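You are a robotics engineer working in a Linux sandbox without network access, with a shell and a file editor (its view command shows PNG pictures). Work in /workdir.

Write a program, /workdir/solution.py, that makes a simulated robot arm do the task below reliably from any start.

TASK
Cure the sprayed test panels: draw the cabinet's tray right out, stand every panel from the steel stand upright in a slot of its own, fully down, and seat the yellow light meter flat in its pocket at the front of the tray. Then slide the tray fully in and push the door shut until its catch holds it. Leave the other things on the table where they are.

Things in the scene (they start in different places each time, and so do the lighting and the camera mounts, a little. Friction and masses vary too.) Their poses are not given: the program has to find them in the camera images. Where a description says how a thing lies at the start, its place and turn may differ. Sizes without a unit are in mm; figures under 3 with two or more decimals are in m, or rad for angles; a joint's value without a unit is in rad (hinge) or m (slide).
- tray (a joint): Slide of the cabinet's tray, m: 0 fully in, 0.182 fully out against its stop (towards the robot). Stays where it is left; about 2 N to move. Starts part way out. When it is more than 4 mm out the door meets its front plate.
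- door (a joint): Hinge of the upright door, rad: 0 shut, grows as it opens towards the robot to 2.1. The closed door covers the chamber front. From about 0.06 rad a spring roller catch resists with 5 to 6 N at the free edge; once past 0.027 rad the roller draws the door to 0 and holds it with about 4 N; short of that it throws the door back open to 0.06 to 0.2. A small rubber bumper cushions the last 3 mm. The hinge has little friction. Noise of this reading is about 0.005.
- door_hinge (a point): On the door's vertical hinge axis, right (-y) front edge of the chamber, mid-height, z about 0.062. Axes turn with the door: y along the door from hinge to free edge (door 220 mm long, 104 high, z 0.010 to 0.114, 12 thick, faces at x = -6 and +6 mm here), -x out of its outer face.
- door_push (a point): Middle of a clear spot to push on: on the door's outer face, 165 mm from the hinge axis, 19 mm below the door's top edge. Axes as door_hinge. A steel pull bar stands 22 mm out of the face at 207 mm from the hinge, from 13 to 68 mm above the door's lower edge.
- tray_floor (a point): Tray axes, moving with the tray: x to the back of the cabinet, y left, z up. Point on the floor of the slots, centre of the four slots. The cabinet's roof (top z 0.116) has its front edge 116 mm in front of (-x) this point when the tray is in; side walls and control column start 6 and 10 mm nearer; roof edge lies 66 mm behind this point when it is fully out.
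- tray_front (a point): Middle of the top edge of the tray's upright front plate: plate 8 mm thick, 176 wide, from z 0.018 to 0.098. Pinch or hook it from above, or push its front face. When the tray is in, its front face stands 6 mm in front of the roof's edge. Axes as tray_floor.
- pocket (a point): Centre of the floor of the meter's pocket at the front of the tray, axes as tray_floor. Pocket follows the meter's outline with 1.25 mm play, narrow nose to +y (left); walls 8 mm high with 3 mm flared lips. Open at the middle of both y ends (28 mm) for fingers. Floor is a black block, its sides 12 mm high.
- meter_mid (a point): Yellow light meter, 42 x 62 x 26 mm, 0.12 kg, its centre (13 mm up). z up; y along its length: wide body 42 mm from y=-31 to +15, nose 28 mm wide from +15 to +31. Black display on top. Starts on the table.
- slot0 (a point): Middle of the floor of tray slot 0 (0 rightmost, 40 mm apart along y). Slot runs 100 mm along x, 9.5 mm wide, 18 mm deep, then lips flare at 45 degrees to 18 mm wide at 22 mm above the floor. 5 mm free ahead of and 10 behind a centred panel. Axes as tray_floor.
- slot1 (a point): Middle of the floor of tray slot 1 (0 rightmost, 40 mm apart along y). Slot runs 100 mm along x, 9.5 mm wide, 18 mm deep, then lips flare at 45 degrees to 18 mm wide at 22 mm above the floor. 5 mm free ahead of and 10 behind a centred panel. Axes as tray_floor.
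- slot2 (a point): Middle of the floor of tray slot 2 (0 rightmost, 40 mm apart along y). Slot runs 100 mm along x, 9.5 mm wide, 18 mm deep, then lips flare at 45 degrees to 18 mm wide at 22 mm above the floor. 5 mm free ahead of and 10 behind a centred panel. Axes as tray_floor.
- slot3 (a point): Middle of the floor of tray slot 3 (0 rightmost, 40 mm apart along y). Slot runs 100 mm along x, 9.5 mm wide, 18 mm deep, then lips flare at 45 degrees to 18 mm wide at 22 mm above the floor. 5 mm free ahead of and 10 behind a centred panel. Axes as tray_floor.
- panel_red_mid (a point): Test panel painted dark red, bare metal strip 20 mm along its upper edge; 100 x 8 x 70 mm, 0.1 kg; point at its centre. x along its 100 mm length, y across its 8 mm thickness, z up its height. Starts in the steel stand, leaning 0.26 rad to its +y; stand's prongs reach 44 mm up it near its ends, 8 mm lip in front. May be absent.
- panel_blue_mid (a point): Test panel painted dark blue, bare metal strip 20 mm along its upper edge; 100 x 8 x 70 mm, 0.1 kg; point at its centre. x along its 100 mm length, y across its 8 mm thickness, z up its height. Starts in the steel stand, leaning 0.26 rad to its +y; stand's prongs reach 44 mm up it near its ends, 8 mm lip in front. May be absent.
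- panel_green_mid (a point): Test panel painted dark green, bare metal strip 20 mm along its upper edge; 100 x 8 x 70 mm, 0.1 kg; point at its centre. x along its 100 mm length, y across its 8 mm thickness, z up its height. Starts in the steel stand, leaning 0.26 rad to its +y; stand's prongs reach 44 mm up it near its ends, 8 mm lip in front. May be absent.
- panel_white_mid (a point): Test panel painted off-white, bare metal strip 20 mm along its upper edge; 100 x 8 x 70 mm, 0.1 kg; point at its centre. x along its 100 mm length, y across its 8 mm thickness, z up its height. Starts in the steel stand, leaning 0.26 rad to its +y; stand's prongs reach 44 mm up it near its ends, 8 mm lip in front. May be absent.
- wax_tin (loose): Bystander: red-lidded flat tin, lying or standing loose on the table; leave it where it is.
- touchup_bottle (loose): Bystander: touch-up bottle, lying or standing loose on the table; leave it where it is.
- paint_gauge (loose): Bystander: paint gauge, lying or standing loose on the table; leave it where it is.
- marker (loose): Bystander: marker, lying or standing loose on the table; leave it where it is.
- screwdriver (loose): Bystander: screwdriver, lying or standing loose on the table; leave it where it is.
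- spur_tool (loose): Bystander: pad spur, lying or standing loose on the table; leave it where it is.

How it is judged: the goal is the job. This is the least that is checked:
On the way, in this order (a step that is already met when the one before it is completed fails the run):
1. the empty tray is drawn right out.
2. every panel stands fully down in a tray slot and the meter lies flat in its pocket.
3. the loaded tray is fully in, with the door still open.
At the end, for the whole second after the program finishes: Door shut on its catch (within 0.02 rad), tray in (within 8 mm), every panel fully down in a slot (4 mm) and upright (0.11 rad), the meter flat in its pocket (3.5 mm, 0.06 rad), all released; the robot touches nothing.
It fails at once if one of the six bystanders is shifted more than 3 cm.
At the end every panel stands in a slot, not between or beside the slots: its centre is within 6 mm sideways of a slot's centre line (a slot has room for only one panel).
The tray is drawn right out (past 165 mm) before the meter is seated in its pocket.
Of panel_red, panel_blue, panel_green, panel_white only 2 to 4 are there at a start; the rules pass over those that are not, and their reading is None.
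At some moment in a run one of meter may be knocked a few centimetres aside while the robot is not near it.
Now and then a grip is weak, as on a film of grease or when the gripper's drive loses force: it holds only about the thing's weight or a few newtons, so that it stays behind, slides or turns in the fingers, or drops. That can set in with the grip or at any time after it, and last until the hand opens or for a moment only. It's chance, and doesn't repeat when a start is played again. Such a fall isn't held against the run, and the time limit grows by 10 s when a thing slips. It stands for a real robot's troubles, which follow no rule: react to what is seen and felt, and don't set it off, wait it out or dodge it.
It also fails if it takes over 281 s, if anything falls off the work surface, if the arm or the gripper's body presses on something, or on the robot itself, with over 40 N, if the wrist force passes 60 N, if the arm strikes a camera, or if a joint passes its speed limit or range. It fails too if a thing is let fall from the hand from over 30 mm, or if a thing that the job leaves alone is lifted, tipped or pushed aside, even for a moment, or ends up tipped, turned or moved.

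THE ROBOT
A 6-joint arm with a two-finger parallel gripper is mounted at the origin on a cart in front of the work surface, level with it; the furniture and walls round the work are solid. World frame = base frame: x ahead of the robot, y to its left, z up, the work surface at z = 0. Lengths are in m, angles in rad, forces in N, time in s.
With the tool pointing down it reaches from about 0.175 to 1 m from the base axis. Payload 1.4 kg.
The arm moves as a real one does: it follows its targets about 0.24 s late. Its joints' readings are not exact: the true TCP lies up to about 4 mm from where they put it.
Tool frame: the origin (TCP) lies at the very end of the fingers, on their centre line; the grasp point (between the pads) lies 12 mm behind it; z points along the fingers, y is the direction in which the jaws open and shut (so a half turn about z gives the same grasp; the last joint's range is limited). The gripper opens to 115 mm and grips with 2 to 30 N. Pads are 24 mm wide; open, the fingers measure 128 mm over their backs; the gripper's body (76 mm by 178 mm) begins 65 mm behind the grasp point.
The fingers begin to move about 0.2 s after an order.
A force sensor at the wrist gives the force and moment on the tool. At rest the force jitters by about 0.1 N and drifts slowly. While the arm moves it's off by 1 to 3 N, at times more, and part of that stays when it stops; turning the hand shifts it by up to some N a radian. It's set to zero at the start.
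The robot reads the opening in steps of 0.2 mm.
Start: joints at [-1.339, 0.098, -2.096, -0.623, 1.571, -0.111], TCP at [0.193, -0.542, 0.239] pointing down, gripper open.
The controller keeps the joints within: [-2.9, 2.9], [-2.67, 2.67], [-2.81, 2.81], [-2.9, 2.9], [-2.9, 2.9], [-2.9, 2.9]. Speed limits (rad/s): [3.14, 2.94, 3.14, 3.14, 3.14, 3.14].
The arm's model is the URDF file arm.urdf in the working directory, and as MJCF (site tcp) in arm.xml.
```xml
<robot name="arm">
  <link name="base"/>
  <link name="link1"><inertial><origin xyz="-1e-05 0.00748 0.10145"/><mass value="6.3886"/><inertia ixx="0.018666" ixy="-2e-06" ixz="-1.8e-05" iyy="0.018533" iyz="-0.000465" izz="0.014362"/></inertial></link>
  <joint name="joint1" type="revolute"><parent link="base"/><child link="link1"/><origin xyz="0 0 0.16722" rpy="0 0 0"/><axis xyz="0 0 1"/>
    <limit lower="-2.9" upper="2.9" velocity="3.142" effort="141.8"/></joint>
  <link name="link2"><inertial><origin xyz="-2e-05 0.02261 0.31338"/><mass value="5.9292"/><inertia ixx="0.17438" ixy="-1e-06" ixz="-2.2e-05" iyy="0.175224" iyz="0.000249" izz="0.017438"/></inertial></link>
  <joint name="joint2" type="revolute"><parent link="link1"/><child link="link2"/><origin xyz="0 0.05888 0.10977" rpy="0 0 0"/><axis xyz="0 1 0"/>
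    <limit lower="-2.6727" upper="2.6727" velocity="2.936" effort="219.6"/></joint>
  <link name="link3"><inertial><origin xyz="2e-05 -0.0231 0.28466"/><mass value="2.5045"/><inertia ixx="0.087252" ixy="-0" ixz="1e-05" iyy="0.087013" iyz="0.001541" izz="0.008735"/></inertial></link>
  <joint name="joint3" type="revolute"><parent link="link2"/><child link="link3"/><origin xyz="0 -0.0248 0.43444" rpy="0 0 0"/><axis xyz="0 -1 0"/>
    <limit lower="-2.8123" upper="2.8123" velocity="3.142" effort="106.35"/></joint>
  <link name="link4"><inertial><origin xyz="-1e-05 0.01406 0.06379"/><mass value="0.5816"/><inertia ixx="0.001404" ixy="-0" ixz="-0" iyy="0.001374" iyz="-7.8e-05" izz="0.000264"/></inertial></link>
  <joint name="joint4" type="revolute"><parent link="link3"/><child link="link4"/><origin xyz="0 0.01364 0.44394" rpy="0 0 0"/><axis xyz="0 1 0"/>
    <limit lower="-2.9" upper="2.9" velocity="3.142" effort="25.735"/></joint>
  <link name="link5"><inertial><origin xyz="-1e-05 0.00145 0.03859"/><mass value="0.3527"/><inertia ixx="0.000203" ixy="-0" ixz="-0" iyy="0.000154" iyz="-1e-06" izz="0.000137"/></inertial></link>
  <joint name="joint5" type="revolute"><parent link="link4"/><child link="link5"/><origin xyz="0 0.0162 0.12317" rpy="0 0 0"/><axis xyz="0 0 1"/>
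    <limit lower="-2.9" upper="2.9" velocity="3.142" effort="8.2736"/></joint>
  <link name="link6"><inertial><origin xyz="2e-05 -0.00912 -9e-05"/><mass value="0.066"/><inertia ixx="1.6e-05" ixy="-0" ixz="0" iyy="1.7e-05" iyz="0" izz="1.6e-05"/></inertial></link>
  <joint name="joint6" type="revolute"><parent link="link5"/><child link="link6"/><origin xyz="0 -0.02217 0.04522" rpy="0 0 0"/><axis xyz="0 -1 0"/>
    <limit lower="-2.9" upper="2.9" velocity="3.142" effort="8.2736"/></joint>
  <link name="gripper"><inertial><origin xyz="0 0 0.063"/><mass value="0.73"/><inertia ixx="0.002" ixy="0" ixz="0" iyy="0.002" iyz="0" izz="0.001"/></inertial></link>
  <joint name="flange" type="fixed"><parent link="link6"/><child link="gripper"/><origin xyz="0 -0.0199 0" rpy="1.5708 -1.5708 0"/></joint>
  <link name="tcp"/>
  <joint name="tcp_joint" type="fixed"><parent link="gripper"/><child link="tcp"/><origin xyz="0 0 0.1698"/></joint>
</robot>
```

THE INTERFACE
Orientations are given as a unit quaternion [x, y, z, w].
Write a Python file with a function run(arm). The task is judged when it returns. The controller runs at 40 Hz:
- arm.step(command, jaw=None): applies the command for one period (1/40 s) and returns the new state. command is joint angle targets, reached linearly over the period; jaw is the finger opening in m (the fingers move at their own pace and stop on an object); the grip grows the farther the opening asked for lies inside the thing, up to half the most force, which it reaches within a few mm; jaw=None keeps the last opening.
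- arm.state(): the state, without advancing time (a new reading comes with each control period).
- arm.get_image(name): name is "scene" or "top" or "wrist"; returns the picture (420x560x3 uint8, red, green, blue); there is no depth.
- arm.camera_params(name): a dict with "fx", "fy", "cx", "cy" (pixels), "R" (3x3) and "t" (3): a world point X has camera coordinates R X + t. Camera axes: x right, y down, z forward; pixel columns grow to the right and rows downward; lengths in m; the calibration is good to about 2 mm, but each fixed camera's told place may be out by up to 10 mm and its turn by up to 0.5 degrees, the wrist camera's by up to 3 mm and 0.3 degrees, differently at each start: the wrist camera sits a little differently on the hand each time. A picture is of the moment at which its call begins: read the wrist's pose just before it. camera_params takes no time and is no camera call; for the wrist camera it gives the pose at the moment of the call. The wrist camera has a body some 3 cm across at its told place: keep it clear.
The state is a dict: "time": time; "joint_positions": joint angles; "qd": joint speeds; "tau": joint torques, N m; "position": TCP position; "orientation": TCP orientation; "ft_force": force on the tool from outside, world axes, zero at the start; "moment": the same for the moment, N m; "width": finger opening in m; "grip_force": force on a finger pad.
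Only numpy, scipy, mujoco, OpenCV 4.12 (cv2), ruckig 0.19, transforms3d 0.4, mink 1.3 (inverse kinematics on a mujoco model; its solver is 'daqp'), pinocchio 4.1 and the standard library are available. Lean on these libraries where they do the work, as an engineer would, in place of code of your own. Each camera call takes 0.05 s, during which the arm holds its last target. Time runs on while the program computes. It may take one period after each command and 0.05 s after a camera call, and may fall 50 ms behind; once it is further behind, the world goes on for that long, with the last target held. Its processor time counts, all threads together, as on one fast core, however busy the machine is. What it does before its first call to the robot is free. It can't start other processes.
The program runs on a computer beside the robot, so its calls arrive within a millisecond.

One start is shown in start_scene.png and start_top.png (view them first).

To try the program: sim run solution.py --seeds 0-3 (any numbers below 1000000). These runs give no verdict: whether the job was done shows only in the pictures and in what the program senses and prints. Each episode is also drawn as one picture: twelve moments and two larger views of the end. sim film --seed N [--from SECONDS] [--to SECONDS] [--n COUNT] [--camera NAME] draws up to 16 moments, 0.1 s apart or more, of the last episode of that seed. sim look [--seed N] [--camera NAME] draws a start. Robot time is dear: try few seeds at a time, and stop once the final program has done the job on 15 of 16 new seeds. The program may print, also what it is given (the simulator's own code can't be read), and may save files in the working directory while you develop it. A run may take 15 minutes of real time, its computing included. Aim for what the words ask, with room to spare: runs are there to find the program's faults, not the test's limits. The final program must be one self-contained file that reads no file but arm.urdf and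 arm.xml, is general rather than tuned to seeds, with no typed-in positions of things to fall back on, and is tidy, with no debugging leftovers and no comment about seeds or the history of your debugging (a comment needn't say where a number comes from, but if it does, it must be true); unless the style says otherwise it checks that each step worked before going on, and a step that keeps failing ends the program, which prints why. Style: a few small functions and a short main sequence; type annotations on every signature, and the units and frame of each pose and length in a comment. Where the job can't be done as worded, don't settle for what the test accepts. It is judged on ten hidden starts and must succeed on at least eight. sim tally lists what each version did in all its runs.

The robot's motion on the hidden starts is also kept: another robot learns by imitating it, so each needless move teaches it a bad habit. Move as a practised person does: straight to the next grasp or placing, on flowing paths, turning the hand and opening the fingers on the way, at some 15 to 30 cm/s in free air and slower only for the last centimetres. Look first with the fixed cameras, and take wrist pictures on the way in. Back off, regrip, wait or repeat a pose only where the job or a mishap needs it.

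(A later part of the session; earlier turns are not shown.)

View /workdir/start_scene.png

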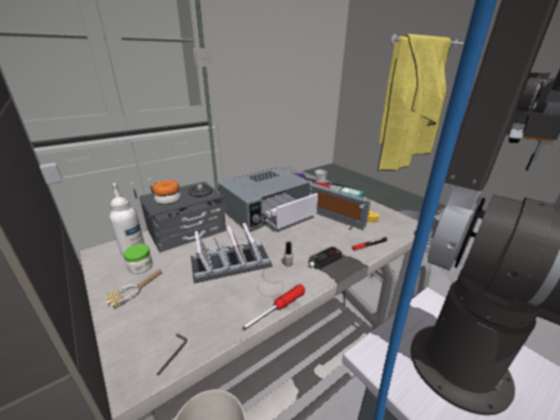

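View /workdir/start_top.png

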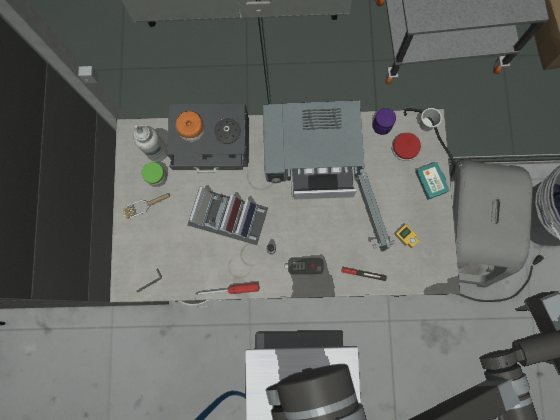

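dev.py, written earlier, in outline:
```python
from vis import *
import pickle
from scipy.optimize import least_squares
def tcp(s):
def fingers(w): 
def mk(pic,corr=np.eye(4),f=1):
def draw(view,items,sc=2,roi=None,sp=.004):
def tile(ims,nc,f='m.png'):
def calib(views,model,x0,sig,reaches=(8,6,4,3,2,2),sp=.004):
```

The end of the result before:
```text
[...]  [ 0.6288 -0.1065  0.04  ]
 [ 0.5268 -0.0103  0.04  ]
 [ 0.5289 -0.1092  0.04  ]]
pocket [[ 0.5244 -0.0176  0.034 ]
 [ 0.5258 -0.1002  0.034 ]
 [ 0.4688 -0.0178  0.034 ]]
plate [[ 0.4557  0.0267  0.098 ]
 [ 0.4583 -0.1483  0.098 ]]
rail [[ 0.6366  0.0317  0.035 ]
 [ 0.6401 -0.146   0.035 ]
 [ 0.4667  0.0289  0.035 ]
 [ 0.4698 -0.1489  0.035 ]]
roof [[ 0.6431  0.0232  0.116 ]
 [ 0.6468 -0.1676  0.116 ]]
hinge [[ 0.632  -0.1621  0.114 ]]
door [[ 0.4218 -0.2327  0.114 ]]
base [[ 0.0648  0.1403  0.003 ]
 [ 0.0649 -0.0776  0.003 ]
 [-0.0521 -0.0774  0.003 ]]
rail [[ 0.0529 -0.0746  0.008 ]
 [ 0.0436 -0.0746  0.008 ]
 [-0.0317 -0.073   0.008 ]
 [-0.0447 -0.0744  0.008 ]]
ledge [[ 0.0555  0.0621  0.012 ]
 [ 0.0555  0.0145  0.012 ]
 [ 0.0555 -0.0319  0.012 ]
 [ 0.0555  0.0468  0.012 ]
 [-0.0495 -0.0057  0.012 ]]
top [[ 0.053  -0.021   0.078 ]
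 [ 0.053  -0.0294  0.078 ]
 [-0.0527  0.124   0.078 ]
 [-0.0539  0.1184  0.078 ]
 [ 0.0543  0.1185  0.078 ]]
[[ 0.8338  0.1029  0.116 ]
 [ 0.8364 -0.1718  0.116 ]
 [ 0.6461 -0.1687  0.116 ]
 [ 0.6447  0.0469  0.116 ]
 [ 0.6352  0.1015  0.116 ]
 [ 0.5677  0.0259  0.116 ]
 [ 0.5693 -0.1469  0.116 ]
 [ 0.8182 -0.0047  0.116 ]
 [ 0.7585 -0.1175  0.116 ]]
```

```bash
cd /workdir; cat > g2.py <<'E'
from dev import *
pics,_=pickle.load(open('d/e1.pkl','rb'))
names=dict(x=(575,10),y=(-59.5,10),z=(0,3),yaw=(.018,.05),ext=(97,10),fl=(22,3),rx0=(-50,3),rx1=(50,3),ow=(71,3),px0=(-110,3),px1=(-53,3),py0=(-41,3),py1=(41,3),pz=(34,4),ry0=(87,3),ry1=(90,3),rz=(32,5),rb=(62,5),roofy=(-108,5),roofx=(66,.01),f=(1,.01),cx=(1.7,1.5),cy=(-1.3,1),cz=(1,2))
ks=[13,16,17,12,11,6,7,9]
def model(x,k):
    g=type('G',(),dict(zip(names,x)));ext=g.ext if k>4 else 0
    B=[box((-122,-114),(-88,88),(18,98),1)]
    B+=[box((g.rx0,g.rx1),(c-15.25,c+15.25),(g.fl,g.fl+18),1) for c in(-40,0,40)]
    B+=[box((g.rx0,g.rx1),(s*64.75,s*g.ow),(g.fl,g.fl+20),1) for s in(-1,1)]
    B+=[box((g.px0,g.px1),(g.py0,g.py1),(g.fl,g.pz),-1)]
    B+=[box((-114,g.rb),(s*g.ry0,s*g.ry1),(18,g.rz),1) for s in(-1,1)]
    B+=[box((g.roofx-ext,g.roofx-ext+190),(g.roofy,108),(110,116),0)]
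    V[k].lens[0,0]=V[k].lens[1,1]=429.72*g.f
    return B,frame(g.x/1e3,g.y/1e3,g.z/1e3,g.yaw)@frame(ext/1e3)
for cz in (0,3):
  V=[mk(pics[k],frame(.0017,-.0013,cz/1e3)) for k in ks]
  names['f']=(1,1e-5)
  x=calib(V,model,[a for a,b in names.values()],[b for a,b in names.values()])
  print({n:round(float(a),3) for n,a in zip(names,x)})
tile([draw(v,[model(x,k)],1.7) for k,v in enumerate(V)][:6],2)
E
python g2.py
```

View /workdir/m.png

```text
res 0.40502491178259287 379.56101969202473
{'x': 578.675, 'y': -58.593, 'z': 8.457, 'yaw': 0.016, 'ext': 96.966, 'fl': 16.526, 'rx0': -50.465, 'rx1': 49.064, 'ow': 72.206, 'px0': -113.276, 'px1': -55.529, 'py0': -42.712, 'py1': 42.336, 'pz': 23.922, 'ry0': 94.202, 'ry1': 89.389, 'rz': 18.324, 'rb': 60.324, 'roofy': -110.531, 'roofx': 65.269, 'f': 1.0, 'cx': 1.7, 'cy': -1.3, 'cz': 1.0}
res 0.4133250292951621 403.9760590757156
{'x': 578.005, 'y': -58.648, 'z': 6.201, 'yaw': 0.016, 'ext': 97.84, 'fl': 15.802, 'rx0': -49.789, 'rx1': 49.814, 'ow': 72.133, 'px0': -108.647, 'px1': -54.425, 'py0': -42.655, 'py1': 40.009, 'pz': 36.36, 'ry0': 94.114, 'ry1': 89.263, 'rz': 17.998, 'rb': 61.869, 'roofy': -110.424, 'roofx': 65.999, 'f': 1.0, 'cx': 1.7, 'cy': -1.3, 'cz': 1.0}
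```

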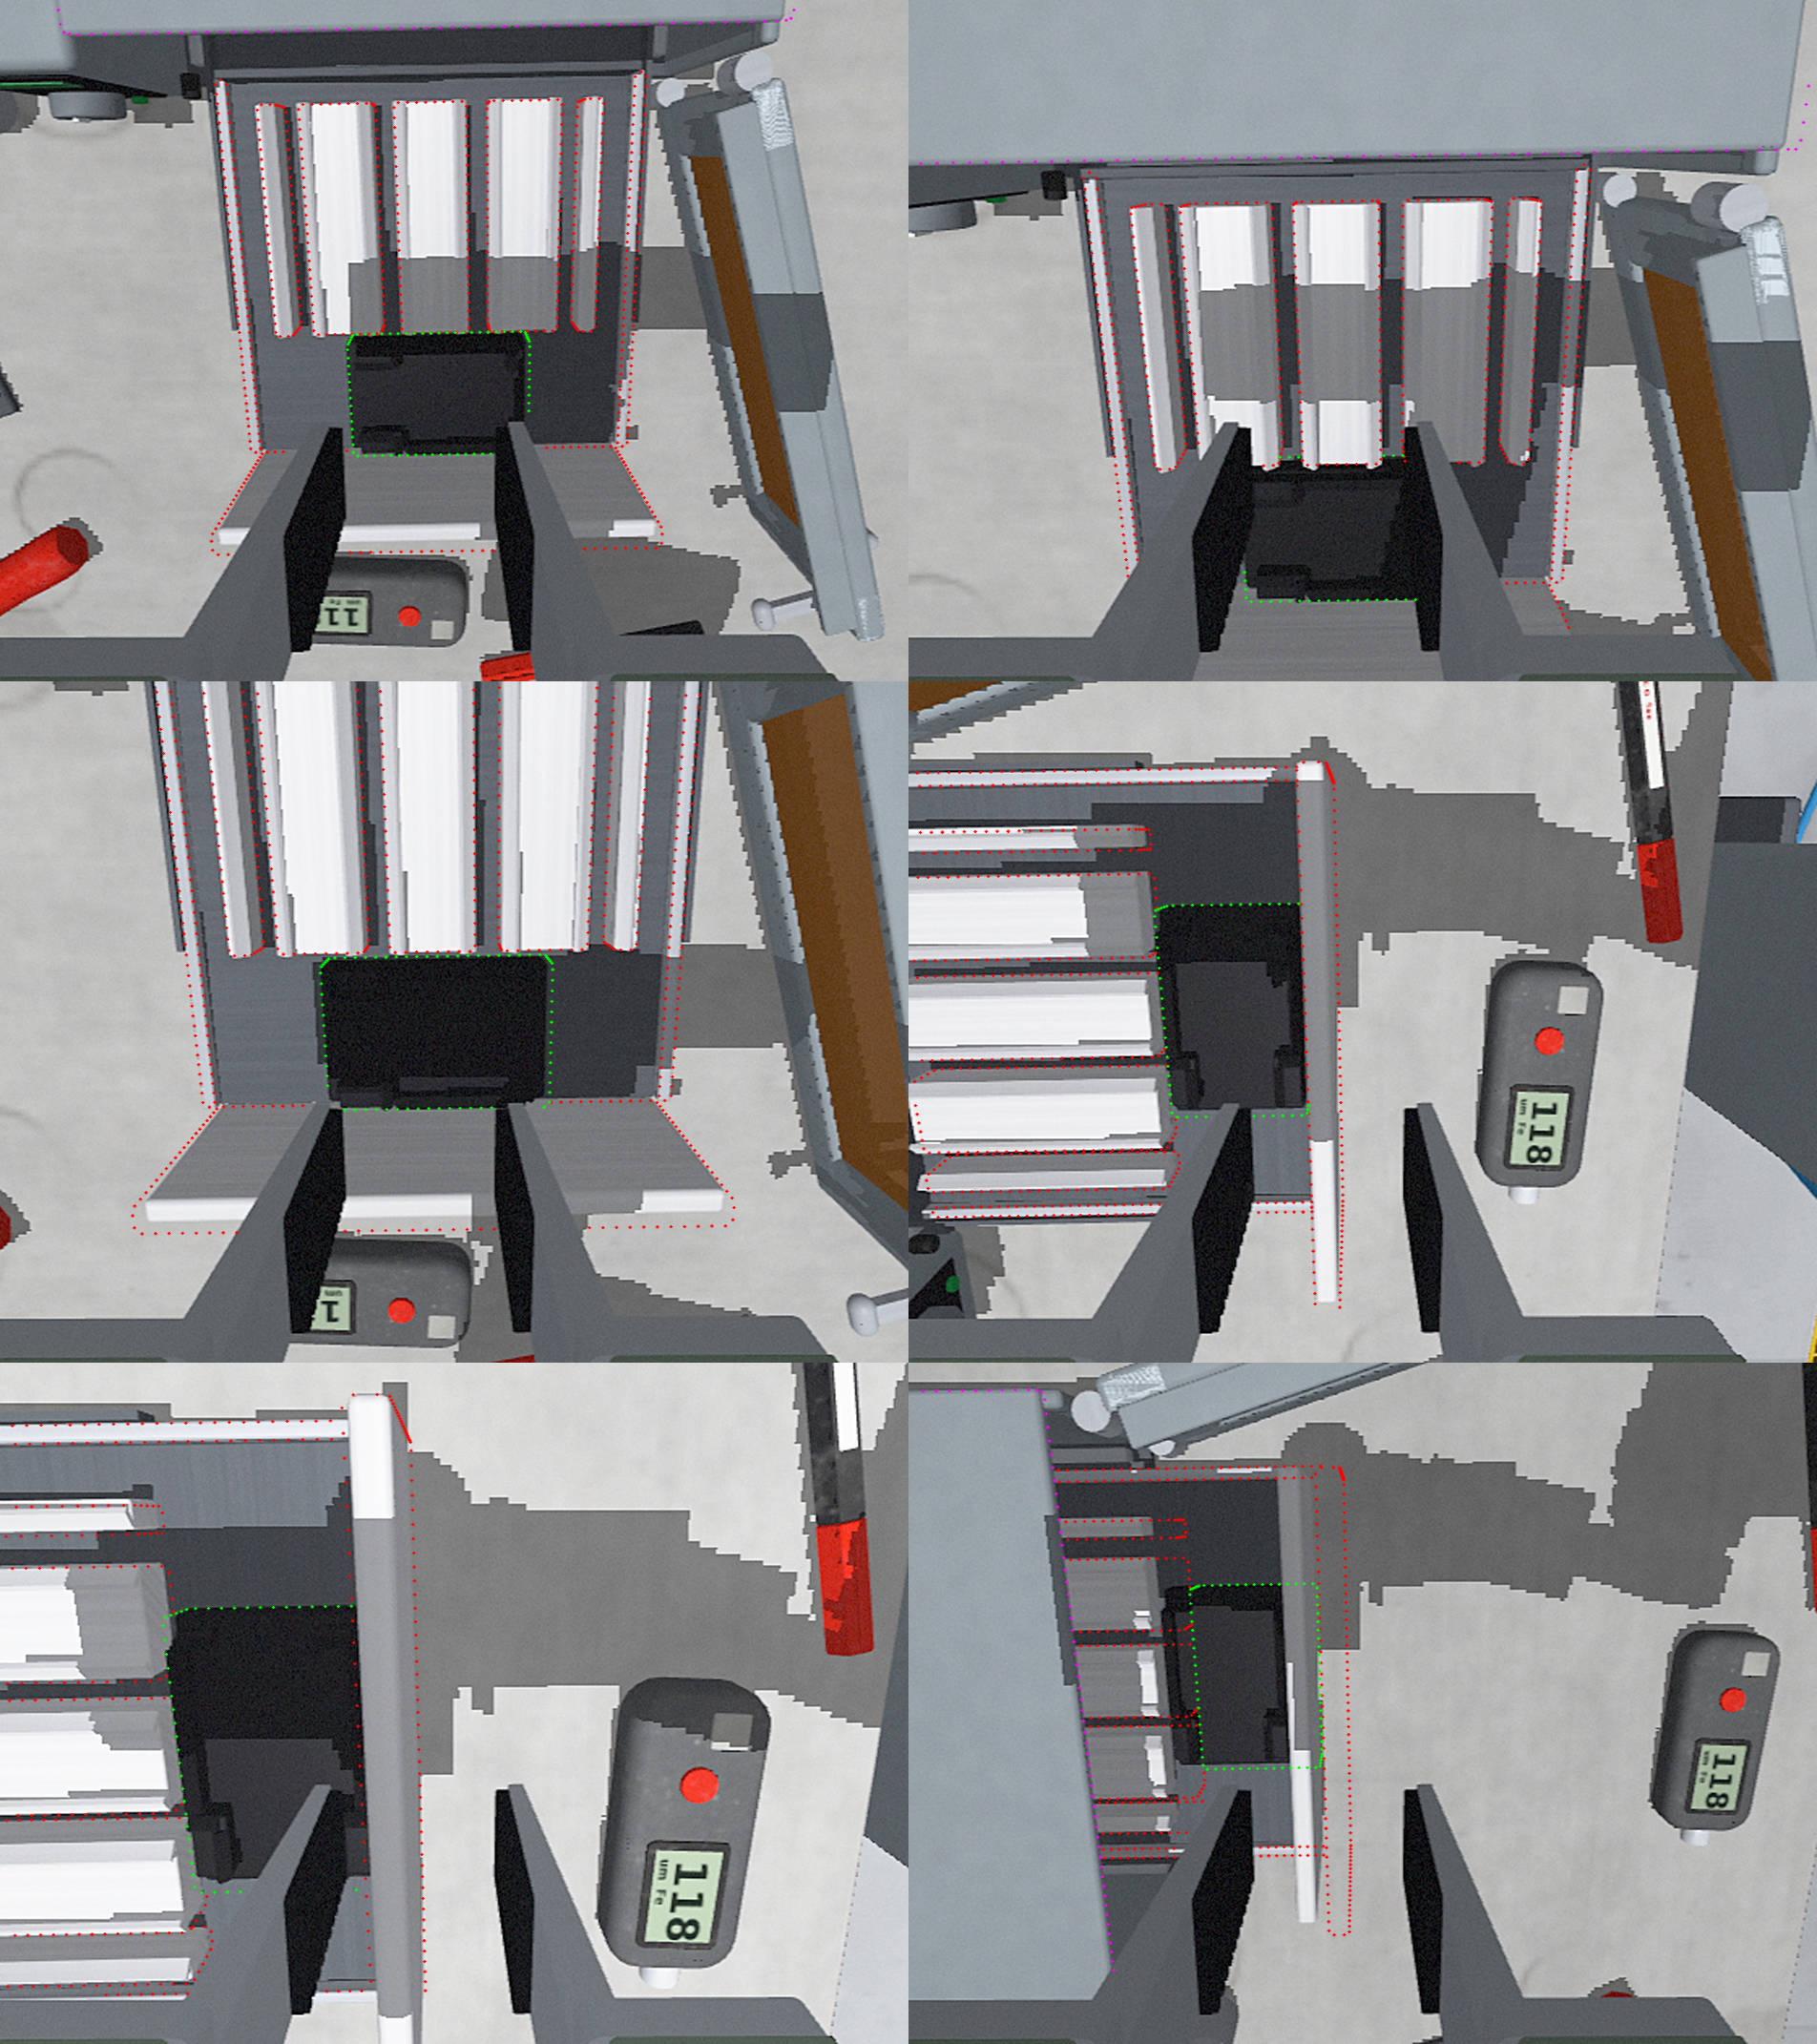

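```bash
cd /workdir; python - <<'E'
t=open('g2.py').read()
t=t.replace("(18,98),1)","(18,98),0)").replace("ext=(97,10)","ext=(110,10)").replace("x=(575,10)","x=(577,10)").replace("(18,g.rz),1)","(18,g.rz),0)").replace("ks=[13,16,17,12,11,6,7,9]","ks=[13,16,17,12,11,6,7]").replace("[:6],2)","[0:6:1],2)").replace("for cz in (0,3)","for cz,fs in ((0,1e-5),(3,1e-5),(1.5,.02))").replace("(1,1e-5)\n","(1,fs)\n")
t=t.replace("1.7) for k,v in enumerate(V)][0:6:1]","1.6) for k,v in enumerate(V) if k in(0,2,3,5)]")
open('g2.py','w').write(t)
E
python g2.py
```

View /workdir/m.png

```text
res 0.5039244804675853 471.49928420310357
{'x': 578.338, 'y': -58.732, 'z': 5.965, 'yaw': 0.015, 'ext': 110.729, 'fl': 19.501, 'rx0': -49.7, 'rx1': 49.373, 'ow': 72.025, 'px0': -111.273, 'px1': -52.817, 'py0': -42.605, 'py1': 39.711, 'pz': 33.902, 'ry0': 88.715, 'ry1': 89.116, 'rz': 21.675, 'rb': 60.37, 'roofy': -110.748, 'roofx': 65.999, 'f': 1.0, 'cx': 1.7, 'cy': -1.3, 'cz': 1.0}
res 0.4472012432307471 434.0369474547931
{'x': 578.282, 'y': -58.8, 'z': 3.174, 'yaw': 0.015, 'ext': 110.744, 'fl': 19.297, 'rx0': -49.695, 'rx1': 49.619, 'ow': 71.949, 'px0': -111.168, 'px1': -52.794, 'py0': -42.496, 'py1': 39.767, 'pz': 33.781, 'ry0': 87.929, 'ry1': 87.936, 'rz': 38.069, 'rb': 60.112, 'roofy': -108.733, 'roofx': 66.0, 'f': 1.0, 'cx': 1.7, 'cy': -1.3, 'cz': 1.0}
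res 0.41419217849660805 375.27327852202495
{'x': 577.734, 'y': -58.617, 'z': 1.137, 'yaw': 0.016, 'ext': 111.29, 'fl': 20.781, 'rx0': -49.835, 'rx1': 49.192, 'ow': 71.712, 'px0': -111.202, 'px1': -53.034, 'py0': -41.887, 'py1': 40.157, 'pz': 34.472, 'ry0': 87.037, 'ry1': 87.042, 'rz': 40.853, 'rb': 63.062, 'roofy': -110.229, 'roofx': 65.998, 'f': 1.014, 'cx': 1.7, 'cy': -1.3, 'cz': 1.0}
```

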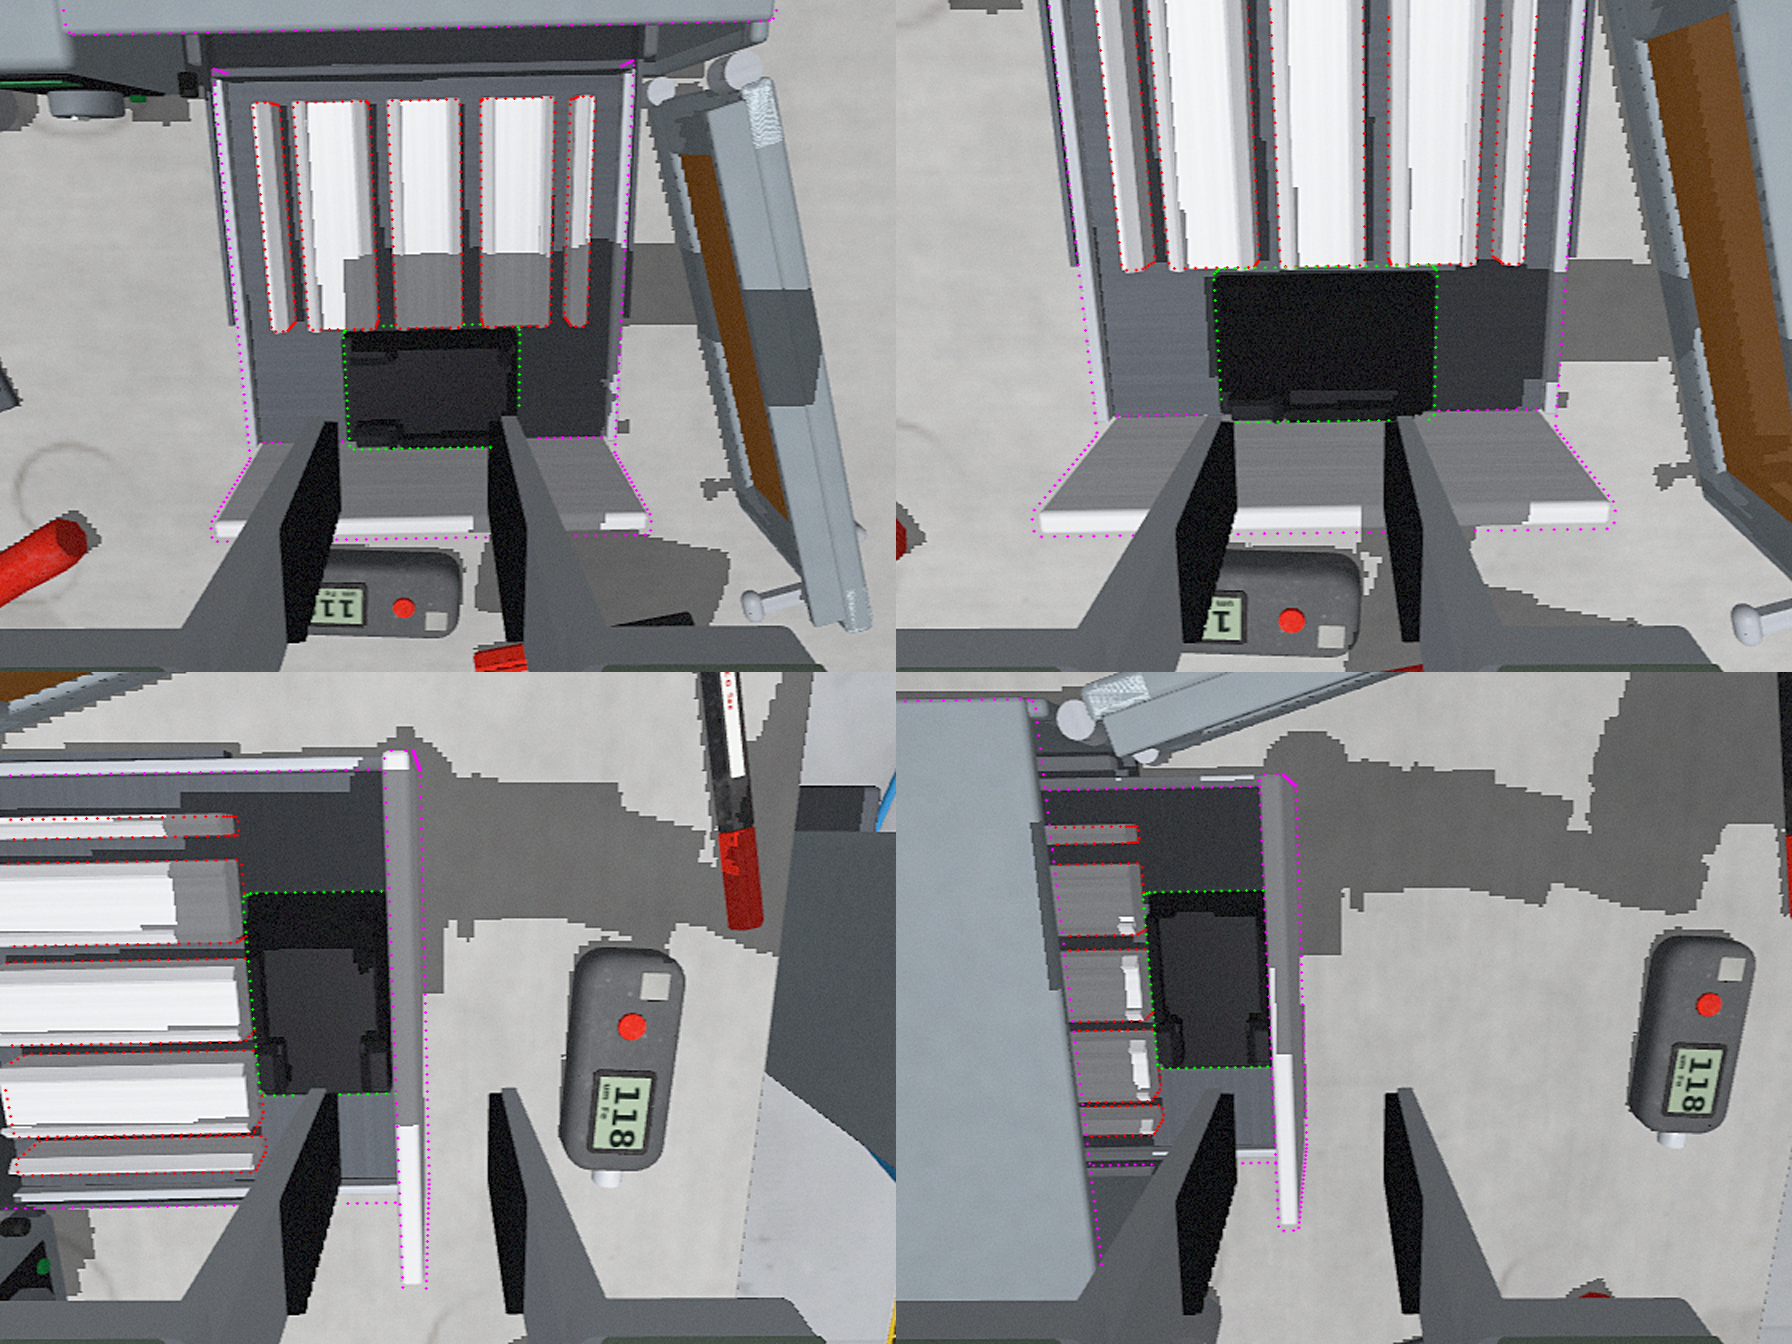

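```bash
cd /workdir; cat > g3.py <<'E'
from dev import *
import sys
pics,_=pickle.load(open('d/e1.pkl','rb'))
K1=[0]
def pixels(self,points):
    s=(points-self.pose[:3,3])@self.pose[:3,:3];s=s[...,:2]/s[...,2:];s=s*(1+K1[0]*(s**2).sum(-1,keepdims=True));return s*self.lens[0,0]+self.lens[:2,2]
View.pixels=pixels
names=dict(x=(577.7,10),y=(-58.6,10),z=(0,3),yaw=(.016,.05),ext=(111,10),fl=(22,3),ow=(71.7,3),px0=(-111,3),px1=(-53,3),py=(41,3),pz=(34,4),roofy=(-108,5),plx=(-122,2),
 f=(1.014,.02),k1=(0,.03),cx=(1.,1.5),cy=(-1.3,1),cz=(1,2),rx=(0,3),ry=(0,3),rz=(0,3),pw=(11,1),pL=(46.5,2),pt=(3,1),
 sx=(0,10),sy=(0,10),syaw=(.33,.05),sz=(0,3),bx=(58.5,3),by=(109,3),bz=(3,1),pitch=(48,2),p0=(-41,5),pzc=(44,4),xa=(-6,5),xb=(-6,5),r0=(38,3),r1=(48,3),ry0=(106,3),rzz=(8,2),ly0=(-74,3),ly1=(-58,3),lz=(12,3))
ks=[13,16,17,12,11,6,7, 18,21,22, 2,3,4,18,22]
V=[mk(pics[k]) for k in ks];C0=[v.pose.copy() for v in V]
for v in V[10:]:v.screens=[]
def model(x,k):
    g=type('G',(),dict(zip(names,x)));ext=g.ext if k>4 else 0
    H=tcp(pics[ks[k]][3]);c=np.linalg.inv(H)@C0[k];c[:3,3]+=np.array([g.cx,g.cy,g.cz])/1e3;c[:3,:3]=Rotation.from_rotvec(np.array([g.rx,g.ry,g.rz])/1e3).as_matrix()@c[:3,:3];V[k].pose=H@c
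    V[k].lens[0,0]=V[k].lens[1,1]=429.72*g.f;K1[0]=g.k1
    if k>=10:
        w=pics[ks[k]][3]['width']*500
        return [box((-g.pw,g.pw),(s*w,s*(w+g.pt)),(-g.pL,0),-1) for s in(-1,1)],H
    if k>=7:
        B=[box((-g.bx,g.bx),(-g.by,g.by),(0,g.bz),-1)]
        B+=[box((s*g.r0,s*g.r1),(-g.ry0,g.ry0),(g.bz,g.rzz),1) for s in(-1,1)]
        B+=[box((-52,52),(g.ly0+i*g.pitch-8,g.ly1+i*g.pitch-8),(g.rzz,g.lz),1) for i in range(4)]
        for i,xx in((0,g.xa),(3,g.xb)):
            B+=placed([box((-50,50),(-4,4),(15,35),0),box((-50,50),(-4,4),(-35,15),-1)],frame((xx+6)/1e3-.004,(g.p0-26+i*g.pitch)/1e3,g.pzc/1e3,0,-.26))
        return B,frame(.5,.25,0,.33)@frame(.0064+g.sx/1e3,.0315+g.sy/1e3,g.sz/1e3,g.syaw-.33)
    B=[box((g.plx,g.plx+8),(-88,88),(22,98),0)]
    B+=[box((-50,50),(c-15.25,c+15.25),(g.fl,g.fl+18),1) for c in(-40,0,40)]
    B+=[box((-50,50),(s*64.75,s*g.ow),(g.fl,g.fl+20),1) for s in(-1,1)]
    B+=[box((g.px0,g.px1),(-g.py,g.py),(g.fl,g.pz),-1)]
    B+=[box((66-ext,66-ext+190),(g.roofy,108),(110,116),0)]
    return B,frame(g.x/1e3,g.y/1e3,g.z/1e3,g.yaw)@frame(ext/1e3)
x=calib(V,model,[a for a,b in names.values()],[b for a,b in names.values()],sp=.003)
print({n:round(float(a),3) for n,a in zip(names,x)})
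tile([draw(V[k],[model(x,k)],1.6) for k in(2,3,7,8,9,11)],2)
E
time python g3.py
```

View /workdir/m.png

```text
res 0.4042165548997573 566.9995012941556
{'x': 578.389, 'y': -60.116, 'z': -0.463, 'yaw': 0.017, 'ext': 110.062, 'fl': 24.247, 'ow': 71.988, 'px0': -112.352, 'px1': -53.198, 'py': 41.614, 'pz': 35.404, 'roofy': -104.185, 'plx': -122.63, 'f': 0.993, 'k1': 0.012, 'cx': 1.69, 'cy': -1.468, 'cz': 3.882, 'rx': -6.695, 'ry': -0.585, 'rz': 2.178, 'pw': 10.951, 'pL': 46.235, 'pt': 2.857, 'sx': 1.231, 'sy': -2.854, 'syaw': 0.329, 'sz': 3.695, 'bx': 57.661, 'by': 106.918, 'bz': 3.037, 'pitch': 45.404, 'p0': -36.99, 'pzc': 51.927, 'xa': -5.246, 'xb': -3.845, 'r0': 37.806, 'r1': 45.491, 'ry0': 101.345, 'rzz': 17.776, 'ly0': -73.506, 'ly1': -53.547, 'lz': 17.779}

real	0m27.172s
user	0m39.731s
sys	0m0.472s
```

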